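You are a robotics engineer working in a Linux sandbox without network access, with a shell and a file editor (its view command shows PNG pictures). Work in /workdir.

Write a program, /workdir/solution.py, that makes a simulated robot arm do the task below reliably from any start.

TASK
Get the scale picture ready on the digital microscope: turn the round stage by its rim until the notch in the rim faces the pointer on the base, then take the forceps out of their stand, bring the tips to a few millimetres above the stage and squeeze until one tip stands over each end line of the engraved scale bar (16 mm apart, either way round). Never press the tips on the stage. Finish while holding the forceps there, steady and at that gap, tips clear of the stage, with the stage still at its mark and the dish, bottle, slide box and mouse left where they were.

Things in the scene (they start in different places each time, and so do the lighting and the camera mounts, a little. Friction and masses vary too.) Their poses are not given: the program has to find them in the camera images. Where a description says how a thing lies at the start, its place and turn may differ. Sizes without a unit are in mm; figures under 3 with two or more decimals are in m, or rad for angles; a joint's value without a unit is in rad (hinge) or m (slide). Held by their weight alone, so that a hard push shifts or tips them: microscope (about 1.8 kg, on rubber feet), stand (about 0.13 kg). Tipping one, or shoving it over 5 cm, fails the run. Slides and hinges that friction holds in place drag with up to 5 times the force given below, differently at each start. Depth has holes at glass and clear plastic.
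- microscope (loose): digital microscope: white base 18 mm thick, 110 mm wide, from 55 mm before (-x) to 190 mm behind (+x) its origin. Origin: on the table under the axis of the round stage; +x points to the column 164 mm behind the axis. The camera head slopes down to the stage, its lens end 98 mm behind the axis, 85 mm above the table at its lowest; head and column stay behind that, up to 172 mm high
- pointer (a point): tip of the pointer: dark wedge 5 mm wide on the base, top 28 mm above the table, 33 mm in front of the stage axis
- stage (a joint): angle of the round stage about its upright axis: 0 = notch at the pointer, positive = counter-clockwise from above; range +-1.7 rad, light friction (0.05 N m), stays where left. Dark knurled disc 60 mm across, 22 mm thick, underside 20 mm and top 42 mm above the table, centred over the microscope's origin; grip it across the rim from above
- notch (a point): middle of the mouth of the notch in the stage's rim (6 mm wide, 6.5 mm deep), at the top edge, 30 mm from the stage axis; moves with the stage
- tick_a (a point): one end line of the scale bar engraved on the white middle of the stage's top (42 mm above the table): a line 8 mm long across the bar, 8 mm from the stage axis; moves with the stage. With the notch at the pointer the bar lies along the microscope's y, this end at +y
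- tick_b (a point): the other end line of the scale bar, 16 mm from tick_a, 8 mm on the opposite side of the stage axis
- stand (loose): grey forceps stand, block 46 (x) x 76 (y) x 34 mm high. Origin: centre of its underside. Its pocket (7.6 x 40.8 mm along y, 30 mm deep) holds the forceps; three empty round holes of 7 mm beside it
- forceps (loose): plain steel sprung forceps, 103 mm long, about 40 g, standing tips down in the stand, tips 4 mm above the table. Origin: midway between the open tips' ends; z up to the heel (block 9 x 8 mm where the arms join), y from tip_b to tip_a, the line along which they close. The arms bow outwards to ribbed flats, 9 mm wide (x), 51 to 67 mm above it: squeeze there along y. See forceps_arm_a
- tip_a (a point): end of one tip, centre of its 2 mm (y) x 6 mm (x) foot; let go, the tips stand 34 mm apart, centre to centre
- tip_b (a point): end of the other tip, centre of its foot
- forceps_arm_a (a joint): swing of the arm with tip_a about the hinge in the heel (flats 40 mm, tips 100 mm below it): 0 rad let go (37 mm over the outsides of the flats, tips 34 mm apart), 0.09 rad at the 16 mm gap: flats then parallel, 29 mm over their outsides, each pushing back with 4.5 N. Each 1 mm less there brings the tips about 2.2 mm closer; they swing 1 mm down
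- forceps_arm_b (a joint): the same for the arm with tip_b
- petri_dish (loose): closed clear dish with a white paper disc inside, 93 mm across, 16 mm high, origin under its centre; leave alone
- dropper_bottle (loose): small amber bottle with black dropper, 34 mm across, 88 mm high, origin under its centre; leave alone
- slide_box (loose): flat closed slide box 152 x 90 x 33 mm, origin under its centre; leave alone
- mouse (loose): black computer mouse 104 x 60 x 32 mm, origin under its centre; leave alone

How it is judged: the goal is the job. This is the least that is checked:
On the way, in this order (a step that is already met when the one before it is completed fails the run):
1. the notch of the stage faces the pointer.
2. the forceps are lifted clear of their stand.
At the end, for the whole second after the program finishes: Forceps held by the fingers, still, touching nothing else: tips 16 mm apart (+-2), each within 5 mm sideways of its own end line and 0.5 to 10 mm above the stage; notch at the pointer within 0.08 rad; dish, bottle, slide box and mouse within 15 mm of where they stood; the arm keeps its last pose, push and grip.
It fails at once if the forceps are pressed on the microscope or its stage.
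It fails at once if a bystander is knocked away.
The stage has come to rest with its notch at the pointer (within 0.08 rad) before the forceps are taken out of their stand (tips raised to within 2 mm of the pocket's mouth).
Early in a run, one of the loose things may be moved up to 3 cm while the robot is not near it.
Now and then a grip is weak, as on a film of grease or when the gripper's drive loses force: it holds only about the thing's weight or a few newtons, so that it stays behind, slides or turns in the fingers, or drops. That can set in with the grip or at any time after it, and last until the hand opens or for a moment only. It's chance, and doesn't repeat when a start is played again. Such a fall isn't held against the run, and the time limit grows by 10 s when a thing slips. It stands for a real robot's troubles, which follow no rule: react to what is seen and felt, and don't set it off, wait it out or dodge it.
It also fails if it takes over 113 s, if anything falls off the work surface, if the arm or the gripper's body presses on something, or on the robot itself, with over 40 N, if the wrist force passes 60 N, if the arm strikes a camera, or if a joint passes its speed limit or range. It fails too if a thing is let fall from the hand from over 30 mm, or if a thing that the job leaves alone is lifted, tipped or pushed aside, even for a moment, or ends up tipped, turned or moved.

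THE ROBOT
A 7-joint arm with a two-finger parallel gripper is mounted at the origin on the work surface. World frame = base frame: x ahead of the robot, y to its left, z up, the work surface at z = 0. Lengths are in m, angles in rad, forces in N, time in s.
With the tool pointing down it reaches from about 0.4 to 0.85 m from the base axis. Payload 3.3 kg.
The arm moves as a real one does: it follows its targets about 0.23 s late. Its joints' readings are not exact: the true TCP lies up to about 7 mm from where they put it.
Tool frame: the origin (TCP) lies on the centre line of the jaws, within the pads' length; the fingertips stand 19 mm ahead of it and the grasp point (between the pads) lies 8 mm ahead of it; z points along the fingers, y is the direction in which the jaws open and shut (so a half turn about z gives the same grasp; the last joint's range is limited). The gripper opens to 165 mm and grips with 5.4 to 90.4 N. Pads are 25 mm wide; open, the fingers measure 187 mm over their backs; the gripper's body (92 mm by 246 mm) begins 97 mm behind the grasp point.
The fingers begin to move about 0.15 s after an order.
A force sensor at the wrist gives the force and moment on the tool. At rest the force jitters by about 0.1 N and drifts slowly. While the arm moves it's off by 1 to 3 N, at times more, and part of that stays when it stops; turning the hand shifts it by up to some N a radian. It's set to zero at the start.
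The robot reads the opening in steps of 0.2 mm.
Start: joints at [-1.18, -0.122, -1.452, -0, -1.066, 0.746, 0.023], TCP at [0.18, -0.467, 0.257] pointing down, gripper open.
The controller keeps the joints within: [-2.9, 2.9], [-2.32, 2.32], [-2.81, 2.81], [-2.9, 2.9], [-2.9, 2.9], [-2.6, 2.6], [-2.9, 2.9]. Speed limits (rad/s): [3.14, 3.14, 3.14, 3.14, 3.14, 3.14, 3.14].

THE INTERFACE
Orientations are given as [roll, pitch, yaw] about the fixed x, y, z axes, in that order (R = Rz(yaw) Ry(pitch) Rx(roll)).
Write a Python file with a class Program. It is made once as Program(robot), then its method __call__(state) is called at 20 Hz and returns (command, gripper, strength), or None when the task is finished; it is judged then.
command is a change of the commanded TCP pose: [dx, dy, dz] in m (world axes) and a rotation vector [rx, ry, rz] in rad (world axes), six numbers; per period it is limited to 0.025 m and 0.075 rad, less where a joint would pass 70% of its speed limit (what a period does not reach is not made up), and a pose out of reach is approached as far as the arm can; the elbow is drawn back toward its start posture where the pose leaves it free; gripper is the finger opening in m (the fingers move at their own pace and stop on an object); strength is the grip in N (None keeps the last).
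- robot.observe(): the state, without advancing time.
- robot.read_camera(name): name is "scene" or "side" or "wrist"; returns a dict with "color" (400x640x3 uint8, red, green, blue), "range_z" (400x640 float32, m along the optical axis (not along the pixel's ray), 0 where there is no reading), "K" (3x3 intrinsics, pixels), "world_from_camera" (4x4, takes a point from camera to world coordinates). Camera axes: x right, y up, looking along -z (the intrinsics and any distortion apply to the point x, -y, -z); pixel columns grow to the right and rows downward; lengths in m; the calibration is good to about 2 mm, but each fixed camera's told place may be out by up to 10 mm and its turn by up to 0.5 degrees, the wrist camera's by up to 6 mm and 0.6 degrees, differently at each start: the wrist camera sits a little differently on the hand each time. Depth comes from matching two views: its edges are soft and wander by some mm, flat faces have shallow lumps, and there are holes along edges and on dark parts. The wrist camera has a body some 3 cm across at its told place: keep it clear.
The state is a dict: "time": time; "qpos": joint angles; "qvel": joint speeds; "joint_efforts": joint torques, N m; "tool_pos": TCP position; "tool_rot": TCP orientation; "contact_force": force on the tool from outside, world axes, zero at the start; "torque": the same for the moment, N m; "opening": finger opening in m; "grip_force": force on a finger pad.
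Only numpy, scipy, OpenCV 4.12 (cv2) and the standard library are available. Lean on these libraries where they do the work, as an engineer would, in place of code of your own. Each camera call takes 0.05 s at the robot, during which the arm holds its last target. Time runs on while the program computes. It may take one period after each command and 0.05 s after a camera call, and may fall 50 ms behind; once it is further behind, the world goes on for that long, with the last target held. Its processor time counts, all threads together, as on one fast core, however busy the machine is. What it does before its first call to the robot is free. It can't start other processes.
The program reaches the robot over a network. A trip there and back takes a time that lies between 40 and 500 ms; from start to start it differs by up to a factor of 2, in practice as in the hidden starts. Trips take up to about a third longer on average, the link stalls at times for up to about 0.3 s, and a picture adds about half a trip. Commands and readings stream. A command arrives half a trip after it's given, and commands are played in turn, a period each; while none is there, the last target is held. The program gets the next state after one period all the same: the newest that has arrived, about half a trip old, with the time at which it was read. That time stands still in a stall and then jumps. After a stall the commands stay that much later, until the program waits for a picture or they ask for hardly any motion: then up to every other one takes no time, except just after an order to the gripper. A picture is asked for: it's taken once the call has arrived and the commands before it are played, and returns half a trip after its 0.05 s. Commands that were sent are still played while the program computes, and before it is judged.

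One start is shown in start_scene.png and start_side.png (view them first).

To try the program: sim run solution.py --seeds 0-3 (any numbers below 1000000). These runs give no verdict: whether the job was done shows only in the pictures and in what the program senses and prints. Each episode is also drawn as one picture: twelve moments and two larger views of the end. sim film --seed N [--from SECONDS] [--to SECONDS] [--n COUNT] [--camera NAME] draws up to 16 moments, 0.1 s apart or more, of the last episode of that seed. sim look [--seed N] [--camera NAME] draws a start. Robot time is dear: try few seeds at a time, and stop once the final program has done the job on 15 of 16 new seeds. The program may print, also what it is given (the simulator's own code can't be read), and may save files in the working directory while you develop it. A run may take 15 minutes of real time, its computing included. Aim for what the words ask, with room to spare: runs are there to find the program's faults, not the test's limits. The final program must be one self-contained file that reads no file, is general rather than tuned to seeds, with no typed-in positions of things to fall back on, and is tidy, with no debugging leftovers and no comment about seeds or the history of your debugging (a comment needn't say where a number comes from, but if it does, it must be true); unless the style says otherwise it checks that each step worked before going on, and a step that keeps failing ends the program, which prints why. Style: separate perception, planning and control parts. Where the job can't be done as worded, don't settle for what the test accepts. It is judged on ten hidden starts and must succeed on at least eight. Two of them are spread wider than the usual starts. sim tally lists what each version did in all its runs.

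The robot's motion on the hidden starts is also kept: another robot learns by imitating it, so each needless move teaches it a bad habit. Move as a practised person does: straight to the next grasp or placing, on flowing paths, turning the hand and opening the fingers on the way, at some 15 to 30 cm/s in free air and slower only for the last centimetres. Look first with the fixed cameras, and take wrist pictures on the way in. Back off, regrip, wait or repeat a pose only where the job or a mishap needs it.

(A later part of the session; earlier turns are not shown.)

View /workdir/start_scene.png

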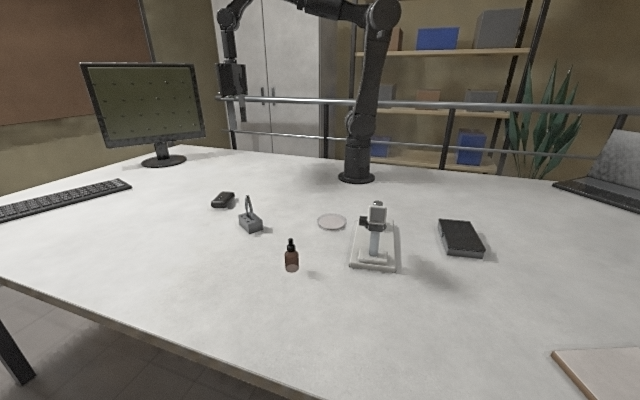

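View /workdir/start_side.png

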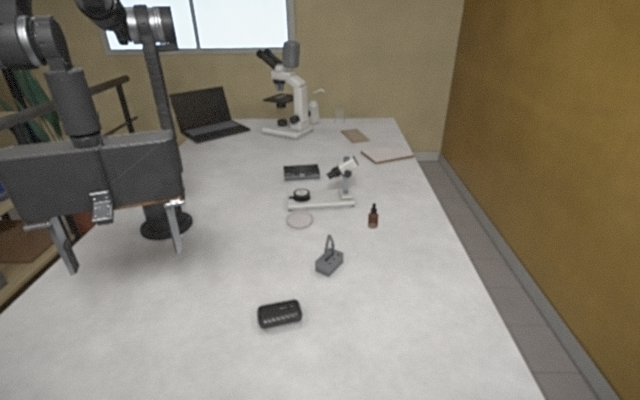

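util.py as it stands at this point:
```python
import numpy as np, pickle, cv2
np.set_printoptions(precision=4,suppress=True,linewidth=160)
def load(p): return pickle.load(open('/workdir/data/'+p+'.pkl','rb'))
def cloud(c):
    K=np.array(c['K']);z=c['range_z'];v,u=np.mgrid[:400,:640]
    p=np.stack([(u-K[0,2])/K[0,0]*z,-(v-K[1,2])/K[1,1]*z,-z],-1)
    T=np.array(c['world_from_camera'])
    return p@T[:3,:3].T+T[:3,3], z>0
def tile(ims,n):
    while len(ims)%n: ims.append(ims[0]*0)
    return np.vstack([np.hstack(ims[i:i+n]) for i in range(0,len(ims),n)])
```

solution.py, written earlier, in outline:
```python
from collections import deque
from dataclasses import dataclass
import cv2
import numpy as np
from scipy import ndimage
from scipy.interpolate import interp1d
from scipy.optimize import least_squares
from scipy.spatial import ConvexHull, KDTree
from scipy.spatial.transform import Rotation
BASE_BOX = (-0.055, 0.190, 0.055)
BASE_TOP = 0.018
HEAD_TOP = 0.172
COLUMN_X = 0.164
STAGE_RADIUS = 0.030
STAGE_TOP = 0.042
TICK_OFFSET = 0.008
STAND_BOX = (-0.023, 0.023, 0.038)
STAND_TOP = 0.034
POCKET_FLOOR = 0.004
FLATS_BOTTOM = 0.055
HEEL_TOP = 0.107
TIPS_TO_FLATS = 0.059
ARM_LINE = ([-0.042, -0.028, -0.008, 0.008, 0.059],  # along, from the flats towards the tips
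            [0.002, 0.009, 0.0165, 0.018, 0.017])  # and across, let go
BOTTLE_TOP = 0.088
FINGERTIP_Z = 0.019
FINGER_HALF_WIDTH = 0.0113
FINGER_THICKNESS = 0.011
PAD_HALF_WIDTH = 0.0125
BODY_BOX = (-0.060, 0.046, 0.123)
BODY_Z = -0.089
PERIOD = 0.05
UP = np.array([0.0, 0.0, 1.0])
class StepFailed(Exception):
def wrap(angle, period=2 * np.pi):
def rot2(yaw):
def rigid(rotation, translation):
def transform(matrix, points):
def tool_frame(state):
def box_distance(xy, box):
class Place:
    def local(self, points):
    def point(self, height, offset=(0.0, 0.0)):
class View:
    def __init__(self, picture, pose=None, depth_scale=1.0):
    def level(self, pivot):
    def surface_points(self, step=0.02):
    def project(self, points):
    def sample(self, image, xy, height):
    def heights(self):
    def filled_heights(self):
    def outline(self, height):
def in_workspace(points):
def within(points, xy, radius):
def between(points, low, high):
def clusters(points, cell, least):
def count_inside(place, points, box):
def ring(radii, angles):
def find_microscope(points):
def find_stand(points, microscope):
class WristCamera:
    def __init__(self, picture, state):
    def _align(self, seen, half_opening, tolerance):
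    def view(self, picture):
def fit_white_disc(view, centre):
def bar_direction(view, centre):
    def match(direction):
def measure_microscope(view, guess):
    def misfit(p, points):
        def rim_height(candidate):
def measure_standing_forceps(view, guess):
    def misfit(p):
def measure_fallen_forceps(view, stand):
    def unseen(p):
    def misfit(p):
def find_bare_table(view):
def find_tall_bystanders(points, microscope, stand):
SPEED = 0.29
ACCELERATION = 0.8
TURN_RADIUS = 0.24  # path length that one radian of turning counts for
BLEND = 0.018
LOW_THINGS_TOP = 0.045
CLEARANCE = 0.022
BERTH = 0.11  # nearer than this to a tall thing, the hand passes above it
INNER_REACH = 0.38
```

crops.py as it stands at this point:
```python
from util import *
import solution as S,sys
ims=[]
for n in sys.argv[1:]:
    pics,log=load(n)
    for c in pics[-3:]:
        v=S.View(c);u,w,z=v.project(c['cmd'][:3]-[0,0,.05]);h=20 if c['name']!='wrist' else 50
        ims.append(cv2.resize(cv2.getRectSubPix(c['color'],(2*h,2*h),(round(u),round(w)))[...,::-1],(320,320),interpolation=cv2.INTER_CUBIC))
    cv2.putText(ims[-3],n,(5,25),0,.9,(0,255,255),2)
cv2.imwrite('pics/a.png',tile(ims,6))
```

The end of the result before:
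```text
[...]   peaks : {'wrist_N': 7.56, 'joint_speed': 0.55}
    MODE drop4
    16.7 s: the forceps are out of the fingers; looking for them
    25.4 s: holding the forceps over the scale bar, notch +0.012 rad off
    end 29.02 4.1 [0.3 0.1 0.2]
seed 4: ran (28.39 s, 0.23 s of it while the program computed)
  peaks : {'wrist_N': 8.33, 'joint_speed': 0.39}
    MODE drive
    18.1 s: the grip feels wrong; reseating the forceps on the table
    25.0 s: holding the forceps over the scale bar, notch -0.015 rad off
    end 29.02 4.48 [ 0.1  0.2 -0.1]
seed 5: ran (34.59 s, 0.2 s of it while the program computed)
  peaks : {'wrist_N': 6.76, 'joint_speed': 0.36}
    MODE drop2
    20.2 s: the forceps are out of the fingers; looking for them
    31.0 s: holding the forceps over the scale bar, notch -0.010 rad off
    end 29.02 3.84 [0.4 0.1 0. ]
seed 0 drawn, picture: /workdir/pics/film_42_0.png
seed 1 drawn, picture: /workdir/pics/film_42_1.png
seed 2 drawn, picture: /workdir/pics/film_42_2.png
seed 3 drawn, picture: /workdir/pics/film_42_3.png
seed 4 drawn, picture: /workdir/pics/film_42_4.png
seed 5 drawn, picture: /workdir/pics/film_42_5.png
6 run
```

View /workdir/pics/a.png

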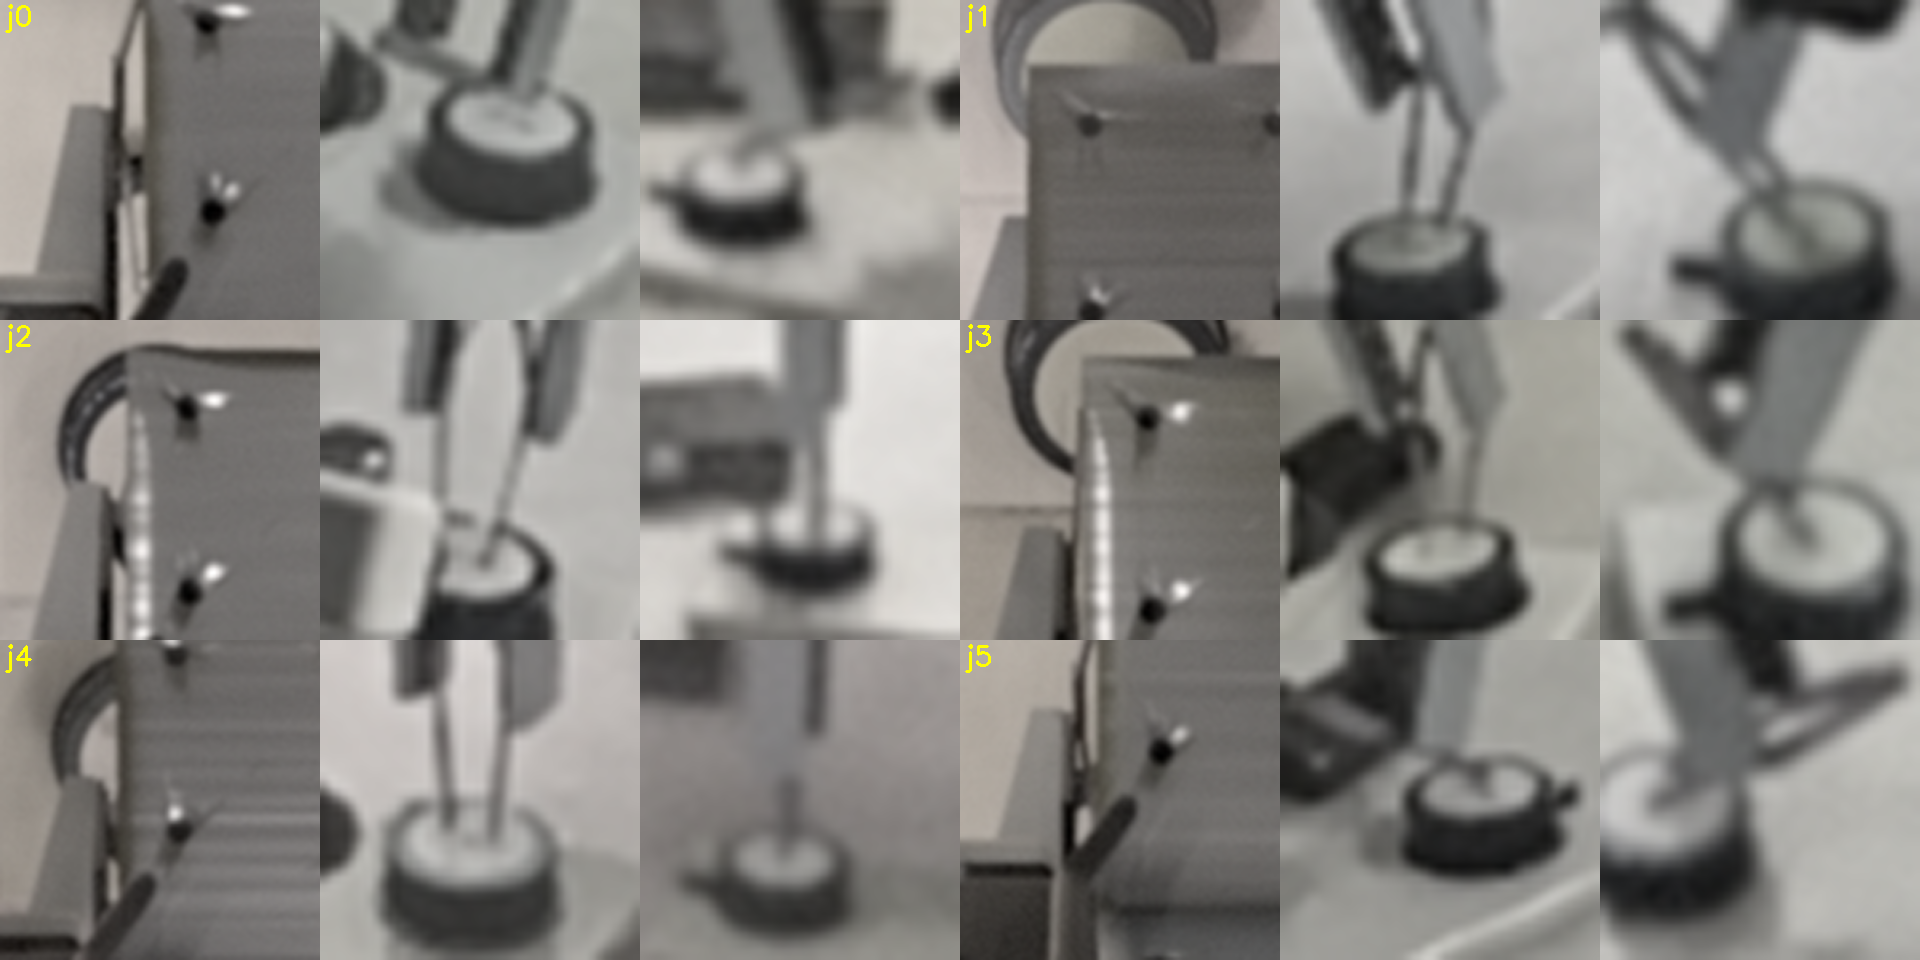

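```bash
cd /workdir; cat > ov.py <<'E'
from util import *
import solution as S,sys
ims=[]
for n in sys.argv[1:]:
    pics,log=load(n);W=S.WristCamera(pics[2],pics[2]['st'])
    P=np.vstack([S.in_workspace(v.level(v.pose[:3,3]).points[v.valid]) for v in map(S.View,pics[:2])]);m=S.find_microscope(P)
    for c in pics[3:-3]:
        r=S.measure_microscope(W.view(c),m)
        if r:m=r[0]
    for c in pics[-2:]:
        v=S.View(c);a=np.arange(0,6.28,.1);u,w,_=v.project(np.insert(m.xy+S.ring([.0195,.0265],a),2,.042,axis=-1))
        def sc(d):
            g=S.ndimage.map_coordinates(v.gray,[w+d[1],u+d[0]],order=1);return np.clip(g[:,0]-g[:,1],-10,60).mean()
        d=max(((x,y) for x in np.arange(-7,7,.25) for y in np.arange(-7,7,.25)),key=sc)
        u0,w0=int(u.mean()+d[0])-15,int(w.mean()+d[1])-20;k=16 if len(sys.argv)<9 else 8
        im=cv2.normalize(cv2.resize(c['color'][w0:w0+30,u0:u0+30,::-1],None,fx=k,fy=k,interpolation=cv2.INTER_CUBIC),None,0,255,cv2.NORM_MINMAX)
        for y in(.008,-.008):
            for z,col in((.042,(0,255,0)),(.047,(0,0,255)),(.052,(255,200,0))):
                a,b,_=v.project(np.r_[m.point(0,(0,y))[:2],z]);cv2.circle(im,(int((a+d[0]-u0+.5)*k),int((b+d[1]-w0+.5)*k)),k//6,col,-1)
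        cv2.putText(im,n,(5,20),0,.6,(0,255,255),2);ims.append(im)
cv2.imwrite('pics/a.png',tile(ims,64//k))
E
python3 ov.py j{0..5}
```

View /workdir/pics/a.png

```bash
cd /workdir; sed -n '/-- planning/,$p' solution.py
```

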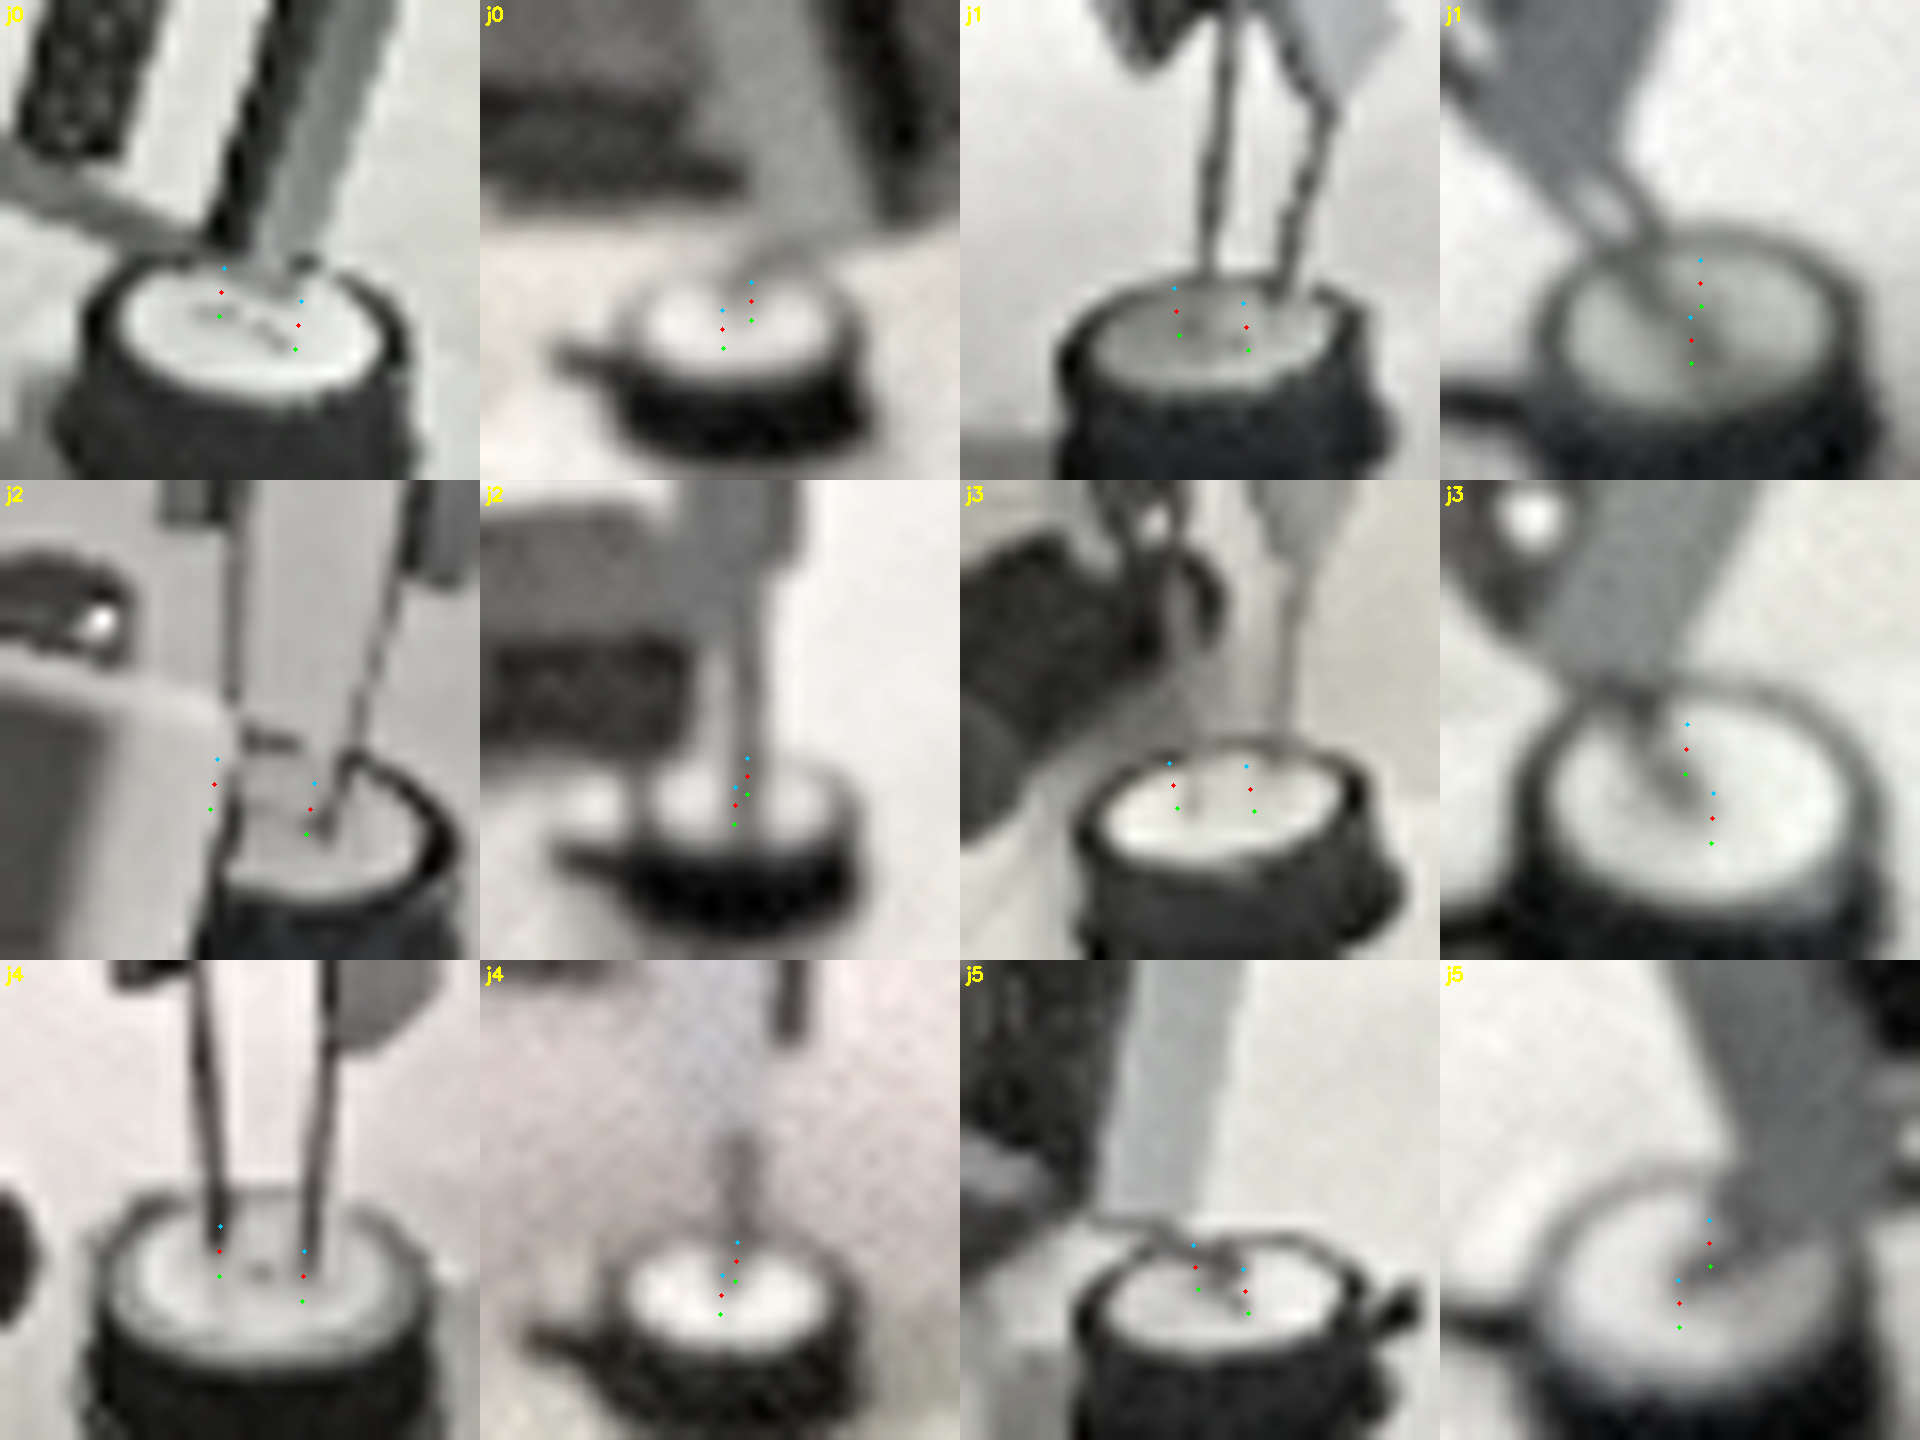

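```text
# --------------------------------------------------------------------------- planning

SPEED = 0.29
ACCELERATION = 0.8
TURN_RADIUS = 0.24  # path length that one radian of turning counts for
BLEND = 0.018
LOW_THINGS_TOP = 0.045
CLEARANCE = 0.022
BERTH = 0.11  # nearer than this to a tall thing, the hand passes above it
INNER_REACH = 0.38

RIM_GRIP_HEIGHT = 0.029  # of the fingertips, just above the pointer
TURN_PLAY = 0.012  # the stage turns this much less than the hand
OVERLAP = 0.0015  # of the fingertips past the lower end of the flats
HOVER = 0.005

RIM_OPENING = 0.095
STANDING_OPENING = 0.076
LYING_OPENING = 0.052
LOOSE_OPENING = 0.044
CARRY_OPENING = 0.0305
GAP_OPENING = 0.0289  # tips 16 mm apart, allowing for the give of the pads

# Where a thing may lie from the TCP (ahead, to the left) to show past the camera's bracket.
VIEW_OFFSETS = np.array([(0.045, 0.065), (0.07, 0.045), (0.09, 0.0), (0.085, -0.07)])


@dataclass
class Pose:
    """TCP pose. At zero yaw the camera's side faces +x; pitch swings the fingers to that side."""
    position: np.ndarray
    yaw: float
    pitch: float = 0.0

    def rotation(self):
        return Rotation.from_euler("ZYX", [self.yaw + np.pi, self.pitch, np.pi])

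    def shifted(self, shift):
        return Pose(self.position + shift, self.yaw, self.pitch)


@dataclass
class Grasp:
    """A way to hold the forceps."""
    pose: Pose  # where they are picked up
    tips: np.ndarray  # midpoint of the tips in the tool frame
    opening: float  # for carrying
    pitch: float = 0.0  # of the hand over the stage
    upright: bool = True

    @property
    def hang(self):
        """How far the forceps can reach below the TCP."""
        return np.linalg.norm(self.tips)

    def hover_pose(self, microscope, stage_angle):
        """The pose that puts the tips over the ends of the scale bar."""
        pose = Pose(microscope.point(STAGE_TOP + HOVER), facing_yaw(microscope) + stage_angle, self.pitch)
        return pose.shifted(-pose.rotation().apply(self.tips))


def facing_yaw(place):
    """Of the two hand yaws that give the same grasp, the one with the camera away from the base."""
    bearing = np.arctan2(place.xy[1], place.xy[0])
    return bearing + wrap(place.yaw - bearing, np.pi)


def plan_turn(microscope, angle):
    """Grip and release poses, evenly about the microscope's axis so the hand clears its head."""
    position = microscope.point(RIM_GRIP_HEIGHT + FINGERTIP_Z)
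    half = (angle + np.sign(angle) * TURN_PLAY) / 2
    return Pose(position, facing_yaw(microscope) + half), Pose(position, facing_yaw(microscope) - half)


def plan_standing_grasp(stand):
    height = FLATS_BOTTOM - OVERLAP + FINGERTIP_Z
    return Grasp(Pose(stand.point(height), facing_yaw(stand)), (height - POCKET_FLOOR) * UP, CARRY_OPENING)


def plan_lying_grasp(forceps, microscope, surroundings):
    """Grip the flats with the pads' corners, leaning over the heel so the tips can be turned down."""
    yaw = facing_yaw(forceps)
    side = np.sign(np.cos(yaw - forceps.yaw))
    surroundings = between(surroundings, forceps.table_z - microscope.table_z + 0.014, HEAD_TOP + 0.01)
    for lean in (0.7, 0.55, 0.4, 0.25):
        pose = Pose(forceps.point(0.0015), yaw, side * lean)
        pose = pose.shifted(-pose.rotation().apply([side * PAD_HALF_WIDTH, 0, FINGERTIP_Z]))
        if wrist_in_reach(pose) and hand_is_clear(pose, surroundings + microscope.table_z * UP):
            tips = pose.rotation().inv().apply(forceps.point(0.0045, (TIPS_TO_FLATS, 0)) - pose.position)
            return Grasp(pose, tips, GAP_OPENING, -side * 0.33, upright=False)
    raise StepFailed("there is no room for the hand where the forceps fell")


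def plan_nudge(forceps):
    """Start and end of a short sideways push with the shut fingers that lays the forceps flat."""
    yaw = facing_yaw(forceps)
    side = Place(forceps.xy, yaw, forceps.table_z)
    return [Pose(side.point(0.018 + FINGERTIP_Z, (0, y)), yaw) for y in (-0.028, 0.002)]


def wrist_in_reach(pose):
    wrist = pose.position - pose.rotation().apply(0.4 * UP)
    return 0.32 < np.hypot(wrist[0], wrist[1]) < 0.83


def hand_is_clear(pose, points):
    local = pose.rotation().inv().apply(points - pose.position)
    fingers = (-PAD_HALF_WIDTH, PAD_HALF_WIDTH, LYING_OPENING / 2 + FINGER_THICKNESS)
    hit = (box_distance(local, fingers) < 0.003) & (local[:, 2] < FINGERTIP_Z + 0.003)
    hit |= (box_distance(local, BODY_BOX) < 0.01) & (local[:, 2] < BODY_Z + 0.005)
    return np.count_nonzero(hit) < 5


class Planner:
    """Paths through free air, over the tall things."""

    def __init__(self, bystanders):
        self.tall = {"bystanders": [(*xy, BOTTLE_TOP) for xy in bystanders]}

    def note_microscope(self, place):
        self.tall["head"] = [(*place.point(0, (x, 0))[:2], HEAD_TOP) for x in (0.135, 0.165, 0.195)]

    def note_stand(self, place, filled):
        self.tall["forceps"] = [(*place.xy, HEEL_TOP)] if filled else []

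    def safe_height(self, xy, hang, berth=BERTH):
        """Lowest TCP heights for passing over places with `hang` sticking out below the TCP."""
        tall = np.array([row for rows in self.tall.values() for row in rows])
        gap = np.linalg.norm(np.atleast_2d(xy)[:, None] - tall[:, :2], axis=2)
        return np.where(gap < berth, tall[:, 2], LOW_THINGS_TOP).max(axis=1) + hang + CLEARANCE

    def resting_pose(self, start, spots, height):
        """The pose over the nearest of the spots that is within reach and clear of tall things."""
        clear = self.safe_height(spots, 0.0, berth=0.17) < BOTTLE_TOP
        spots = spots[clear & (np.linalg.norm(spots, axis=1) > INNER_REACH)]
        if len(spots) == 0:
            raise StepFailed("no bare table in sight to reseat the forceps on")
        return Pose(np.r_[spots[np.linalg.norm(spots - start.position[:2], axis=1).argmin()], height], start.yaw)

    def view_pose(self, place, yaw, neighbour, height, hang=FINGERTIP_Z):
        """A pose that shows a thing to the wrist camera, on the way between it and neighbour."""
        def detour(xy):
            cramped = max(INNER_REACH - np.linalg.norm(xy), 0.0)
            return np.linalg.norm(xy - place.xy) + np.linalg.norm(xy - neighbour[:2]) + 2 * cramped
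        xy = min(place.xy - VIEW_OFFSETS @ rot2(yaw).T, key=detour)
        return Pose(np.r_[xy, max(height, self.safe_height(xy, hang)[0]) + place.table_z], yaw)

    def wide_view_poses(self, place, yaw, height, hang=FINGERTIP_Z):
        """Higher poses to either side, which between them show all round a place."""
        spots = place.xy - np.array([(0.08, 0.08), (0.11, -0.08)]) @ rot2(yaw).T
        spots *= np.maximum(INNER_REACH / np.linalg.norm(spots, axis=1, keepdims=True), 1.0)
        return [Pose(np.r_[xy, max(height, self.safe_height(xy, hang)[0])], yaw) for xy in spots]

    def transfer(self, start, goal, rise=0.0, drop=0.0, hang=FINGERTIP_Z):
        """Poses, one per period: up by rise, over whatever stands in the way, down by drop."""
        share = np.linspace(0, 1, 41)
        over = np.linspace(start.position + rise * UP, goal.position + drop * UP, len(share))
        reach = np.hypot(over[:, 0], over[:, 1])
        bulge = max(min(INNER_REACH, reach[0], reach[-1]) - reach.min(), 0.0)
        over[:, :2] *= (1 + bulge * np.sin(np.pi * share) / reach)[:, None]
        heights = np.maximum(over[:, 2], self.safe_height(over[:, :2], hang))
        hull = np.sort(ConvexHull(np.r_[np.c_[share, heights], [(0, -1), (1, -1)]]).vertices)[:-2]
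        over[:, 2] = np.interp(share, share[hull], heights[hull])
        angles = np.linspace((start.yaw, start.pitch), (goal.yaw, goal.pitch), len(share))
        corners = [start, *(Pose(p, *a) for p, a in zip(over, angles)), goal]
        return timed_path(corners, braking=0.25 if drop else 0.6)


def timed_path(corners, speed=SPEED, braking=0.6):
    """Poses, one per period, along a polyline with its corners rounded and its speed eased."""
    line = np.array([np.r_[c.position, c.yaw * TURN_RADIUS, c.pitch * TURN_RADIUS] for c in corners])

    def lengths(points):
        steps = np.diff(points, axis=0)
        steps = np.maximum(np.linalg.norm(steps[:, :3], axis=1), np.linalg.norm(steps[:, 3:], axis=1))
        return np.r_[0, np.cumsum(steps + 1e-9)]

    along = lengths(line)
    even, spacing = np.linspace(0, along[-1], int(along[-1] / 0.001) + 5, retstep=True)
    sigma = min(BLEND / spacing, len(even) / 4)
    pad = int(4 * sigma) + 1
    line = np.pad(interp1d(along, line, axis=0)(even), ((pad, pad), (0, 0)), "reflect", reflect_type="odd")
    line = ndimage.gaussian_filter1d(line, sigma, axis=0)[pad:-pad]

    along = lengths(line)
    bend = np.linalg.norm(np.gradient(np.gradient(line[:, :3], along, axis=0), along, axis=0), axis=1)
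    limit = np.minimum(speed ** 2, 1.5 * ACCELERATION / (bend + 1e-9))
    limit[[0, -1]] = 0
    limit = np.minimum.accumulate(limit - 2 * ACCELERATION * along) + 2 * ACCELERATION * along
    limit = np.minimum.accumulate((limit + 2 * braking * along)[::-1])[::-1] - 2 * braking * along
    pace = np.sqrt(np.maximum(limit, 1e-12))
    times = np.r_[0, np.cumsum(2 * np.diff(along) / (pace[1:] + pace[:-1]))]
    ticks = np.linspace(0, times[-1], int(times[-1] / PERIOD) + 2)[1:]
    return [Pose(p[:3], *(p[3:] / TURN_RADIUS)) for p in interp1d(times, line, axis=0)(ticks)]


# ---------------------------------------------------------------------------- control

REST_OFFSET = 0.0013  # the arm settles this far above its first reading plus the commands
BLOCKED_FORCE = 18.0

# Measured pad force at CARRY_OPENING with the whole flats on the pads. It rises by about 0.05 N
# for each millimetre that they slide out past the fingertips, as the spring's lever shortens.
CARRY_FORCE = 3.13
SLIDE_FORCE = 0.07


class Arm:
    """Streams poses and gripper orders. Its generators yield one command per period."""

    def __init__(self, state):
        self.recent = deque([state], maxlen=3)
        self.pose = Pose(state["tool_pos"] + REST_OFFSET * UP, wrap(state["tool_rot"][2] - np.pi))
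        self.opening, self.strength = state["opening"], 25.0

    def sense(self, state):
        if state["time"] > self.state["time"]:
            self.recent.append(state)

    @property
    def state(self):
        return self.recent[-1]

    @property
    def grip_force(self):
        return np.median([state["grip_force"] for state in self.recent])

    def arrived(self):
        return np.linalg.norm(self.state["tool_pos"] - self.pose.position) < 0.002

    def blocked(self):
        return np.linalg.norm(self.state["contact_force"]) > BLOCKED_FORCE

    def fingers_arrived(self):
        return abs(self.state["opening"] - self.opening) < 0.0005

    def hand_empty(self):
        return self.grip_force < 0.05 and self.state["opening"] < CARRY_OPENING + 0.002

    def grip_weak(self):
        return self.grip_force < 0.9 * CARRY_FORCE or not self.fingers_arrived()

    def command(self, pose):
        turn = (pose.rotation() * self.pose.rotation().inv()).as_rotvec()
        change, self.pose = np.r_[pose.position - self.pose.position, turn], pose
        return change, self.opening, self.strength

    def follow(self, path, stop_if=lambda: False):
        """Follow a path; False if stop_if cut it short."""
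        for pose in path:
            if stop_if():
                return False
            yield self.command(pose)
        return True

    def hold(self, seconds, until=lambda: False):
        """Stay put for at most this long; True if the condition came about."""
        return not (yield from self.follow([self.pose] * round(seconds / PERIOD), until))

    def wait_for_readings(self, seconds):
        """Stay put until the readings have moved on by this long, however the link stalls."""
        then = self.state["time"] + seconds
        yield from self.hold(seconds + 1.0, lambda: self.state["time"] >= then)

    def rise(self, height):
        yield from self.follow(timed_path([self.pose, self.pose.shifted(height * UP)]))


# ------------------------------------------------------------------------------- task

ATTEMPTS = 4
NOTCH_SET = 0.04  # the stage is turned until it is this close to its mark
NOTCH_KEPT = 0.065  # and counts as disturbed if later seen further off than this


class Program:
    def __init__(self, robot):
        self.robot = robot
        self.arm = self.wrist = self.planner = self.scene_points = None
        self.microscope = self.stage_angle = self.stand = None
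        self.last_view = self.dropped_at = None
        self.steps = self.run()

    def __call__(self, state):
        self.arm = self.arm or Arm(state)
        self.arm.sense(state)
        try:
            return next(self.steps, None)
        except StepFailed as reason:
            print(f"Giving up: {reason}")
            return None

    def report(self, message):
        print(f"{self.arm.state['time']:.1f} s: {message}")

    def run(self):
        self.survey()
        self.arm.opening = RIM_OPENING
        yield from self.inspect_microscope(facing_yaw(self.microscope), self.arm.pose.position)
        yield from self.set_stage()
        for _ in range(ATTEMPTS):
            grasp = yield from self.locate_forceps()
            if not (yield from self.grip_forceps(grasp)):
                continue
            if (yield from self.carry(grasp)) and (yield from self.present(grasp)):
                self.report(f"holding the forceps over the scale bar, notch {self.stage_angle:+.3f} rad off")
                return
            self.note_loss()
        raise StepFailed("the forceps could not be held over the scale bar")

    def look(self):
        self.last_view = self.wrist.view(self.robot.read_camera("wrist"))
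        return self.last_view

    def survey(self):
        """Find the things roughly with the fixed cameras and calibrate the wrist camera."""
        for _ in range(ATTEMPTS):
            views = [View(self.robot.read_camera(name)) for name in ("scene", "side")]
            points = np.vstack([in_workspace(v.level(v.pose[:3, 3]).points[v.valid]) for v in views])
            self.microscope = find_microscope(points)
            self.stand = self.microscope and find_stand(points, self.microscope)
            if self.stand:
                break
        else:
            raise StepFailed("the fixed cameras do not show both the microscope and the forceps")
        self.scene_points = points
        self.wrist = WristCamera(self.robot.read_camera("wrist"), self.robot.observe())
        self.planner = Planner(find_tall_bystanders(points, self.microscope, self.stand))
        self.planner.note_microscope(self.microscope)
        self.planner.note_stand(self.stand, filled=True)

    def inspect_microscope(self, yaw, neighbour, rise=0.0, hang=FINGERTIP_Z, stop_if=lambda: False):
        """Measure the microscope from close by, or else from further off; False if stopped."""
        arm, planner = self.arm, self.planner
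        close = planner.view_pose(self.microscope, yaw, neighbour, 0.095, hang)
        for pose in [close, *planner.wide_view_poses(self.microscope, yaw, 0.14, hang)]:
            if not (yield from arm.follow(planner.transfer(arm.pose, pose, rise, hang=hang), stop_if)):
                return False
            seen, rise = measure_microscope(self.look(), self.microscope), 0.0
            if seen:
                self.microscope, self.stage_angle = seen
                planner.note_microscope(self.microscope)
                return True
        raise StepFailed("the wrist camera does not show the stage")

    def set_stage(self):
        """Turn the stage until the notch is seen at the pointer."""
        arm, turns = self.arm, 0
        while abs(self.stage_angle) > NOTCH_SET:
            if turns == ATTEMPTS:
                raise StepFailed("the stage does not turn to its mark")
            if turns:
                self.report(f"the notch is still {self.stage_angle:+.3f} rad off; turning again")
            turns += 1
            grip, release = plan_turn(self.microscope, self.stage_angle)
            arm.opening = RIM_OPENING
            if (yield from arm.follow(self.planner.transfer(arm.pose, grip, drop=0.04), arm.blocked)):
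                arm.opening = 2 * STAGE_RADIUS - 0.01
                if (yield from arm.hold(2.0, self.rim_held)):
                    yield from arm.follow(timed_path([grip, release], speed=0.24, braking=0.4))
                    yield from arm.hold(0.2)
                arm.opening = STANDING_OPENING
                yield from arm.hold(0.15)
            yield from self.inspect_microscope(arm.pose.yaw, self.stand.xy, rise=0.04)

    def rim_held(self):
        return self.arm.grip_force > 3 and abs(self.arm.state["opening"] - 2 * STAGE_RADIUS) < 0.004

    def locate_forceps(self):
        """Approach the forceps, in their stand or where they fell, and plan the grasp."""
        arm, planner = self.arm, self.planner
        arm.opening, yaw = STANDING_OPENING, facing_yaw(self.stand)
        poses = [planner.view_pose(self.stand, yaw, arm.pose.position, 0.14),
                 *planner.wide_view_poses(self.stand, yaw, 0.18)]
        if self.dropped_at:
            poses[:0] = planner.wide_view_poses(self.dropped_at, self.dropped_at.yaw, 0.22)
        second_looks = 0
        while poses:
            yield from arm.follow(planner.transfer(arm.pose, poses.pop(0)))
            view = self.look()
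            if stand := measure_standing_forceps(view, self.stand):
                self.stand = stand
                planner.note_stand(stand, filled=True)
                return plan_standing_grasp(stand)
            place, posture = measure_fallen_forceps(view, self.stand) or (None, None)
            if posture == "flat":
                below_hand = between(view.surface_points(), 0.0, arm.pose.position[2] - 0.05)
                grasp = plan_lying_grasp(place, self.microscope, np.vstack([below_hand, self.tall_points()]))
                planner.note_stand(self.stand, filled=False)
                arm.opening = LYING_OPENING
                return grasp
            if place and second_looks < ATTEMPTS:
                if posture == "on edge":
                    yield from self.lay_flat(place)
                poses.insert(0, planner.wide_view_poses(place, arm.pose.yaw, 0.17)[second_looks % 2])
                second_looks += 1
        raise StepFailed("the forceps are neither in their stand nor lying flat in sight")

    def lay_flat(self, forceps):
        arm = self.arm
        self.report("the forceps lie on edge; pushing them over")
        start, end = plan_nudge(forceps)
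        arm.opening = 0.002
        if (yield from arm.follow(self.planner.transfer(arm.pose, start, drop=0.05), arm.blocked)):
            yield from arm.follow(timed_path([start, end], speed=0.06), arm.blocked)
        yield from arm.rise(0.05)
        arm.opening = STANDING_OPENING

    def tall_points(self):
        """The fixed cameras' points on tall things other than the forceps."""
        points = between(self.scene_points, 0.055, HEAD_TOP + 0.01)
        return points[box_distance(self.stand.local(points), STAND_BOX) > 0.035]

    def grip_forceps(self, grasp):
        """Close on the flats; True once their spring is felt at the carrying opening."""
        arm, wide = self.arm, self.arm.opening
        if (yield from arm.follow(self.planner.transfer(arm.pose, grasp.pose, drop=0.06), arm.blocked)):
            arm.opening = grasp.opening
            if (yield from arm.hold(2.0, lambda: arm.fingers_arrived() and arm.grip_force > 2)):
                self.planner.note_stand(self.stand, filled=False)
                return True
        self.report("no proper grip on the forceps; trying again")
        arm.opening = wide
        yield from arm.hold(0.3)
        yield from arm.rise(0.06)
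        return False

    def carry(self, grasp):
        """Lift the forceps out and bring them near the stage; False if they are lost."""
        near = yield from self.inspect_microscope(facing_yaw(self.microscope), grasp.pose.position,
                                                  rise=0.08, hang=grasp.hang, stop_if=self.arm.hand_empty)
        if abs(self.stage_angle) > NOTCH_KEPT:
            raise StepFailed("the stage has left its mark since it was set")
        return near

    def present(self, grasp):
        """Hold the tips over the scale bar, mending a grip that slips; False if they are lost."""
        arm = self.arm
        seated_force = CARRY_FORCE if grasp.upright else arm.grip_force
        for attempt in range(ATTEMPTS):
            if (yield from self.lower_and_squeeze(grasp, seated_force)):
                return True
            yield from arm.rise(0.02)
            if arm.hand_empty():
                return False
            if not grasp.upright:
                yield from self.lay_back(grasp)
                return False
            yield from self.reseat(grasp, regrip=attempt > 0 or arm.grip_weak())
            seated_force = arm.grip_force
        raise StepFailed("the forceps keep slipping in the fingers")

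    def lower_and_squeeze(self, grasp, seated_force):
        """True if the grip feels unchanged on the way down and steady once squeezed."""
        arm = self.arm

        def slipping():
            return arm.grip_weak() or abs(arm.grip_force - seated_force) > tolerance

        tolerance = SLIDE_FORCE if grasp.upright else 3 * SLIDE_FORCE
        goal = grasp.hover_pose(self.microscope, self.stage_angle)
        yield from arm.follow(self.planner.transfer(arm.pose, goal, drop=0.015, hang=grasp.hang), slipping)
        if not (yield from arm.hold(2.5, lambda: slipping() or arm.arrived())):
            raise StepFailed("the arm does not reach the pose over the stage")
        if slipping():
            return False
        arm.opening = GAP_OPENING
        yield from arm.hold(2.0, arm.fingers_arrived)
        yield from arm.wait_for_readings(0.3)
        seated_force, tolerance = arm.grip_force, 3 * SLIDE_FORCE
        return not (yield from arm.hold(0.4, slipping))

    def reseat(self, grasp, regrip):
        """Stand the tips on the table, which pushes the forceps back to their depth in the fingers."""
        arm = self.arm
        self.report("the grip feels wrong; reseating the forceps on the table")
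        arm.opening = grasp.opening
        rest = self.planner.resting_pose(arm.pose, find_bare_table(self.last_view),
                                         self.last_view.table_z + grasp.hang)
        path = self.planner.transfer(arm.pose, rest, drop=0.06, hang=grasp.hang + 0.01)
        if not (yield from arm.follow(path, arm.hand_empty)):
            return
        yield from arm.hold(0.4)
        if regrip:
            arm.opening = LOOSE_OPENING
            yield from arm.hold(0.3)
            arm.opening = grasp.opening
            yield from arm.hold(0.3)
        yield from arm.rise(LOW_THINGS_TOP + CLEARANCE)
        yield from arm.hold(1.5, lambda: arm.state["tool_pos"][2] > rest.position[2] + 0.03)

    def lay_back(self, grasp):
        """Let go of the forceps where they were picked up, to grip them afresh."""
        arm = self.arm
        path = self.planner.transfer(arm.pose, grasp.pose.shifted(0.004 * UP), drop=0.06, hang=grasp.hang)
        if (yield from arm.follow(path, arm.hand_empty)):
            yield from arm.hold(0.3)
            arm.opening = LYING_OPENING
            yield from arm.hold(0.3)
            yield from arm.rise(0.06)

    def note_loss(self):
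        self.report("the forceps are out of the fingers; looking for them")
        xy = self.arm.state["tool_pos"][:2]
        at_stand = np.linalg.norm(xy - self.stand.xy) < 0.02
        self.dropped_at = None if at_stand else Place(xy, self.arm.pose.yaw)
        self.planner.note_stand(self.stand, filled=True)
```

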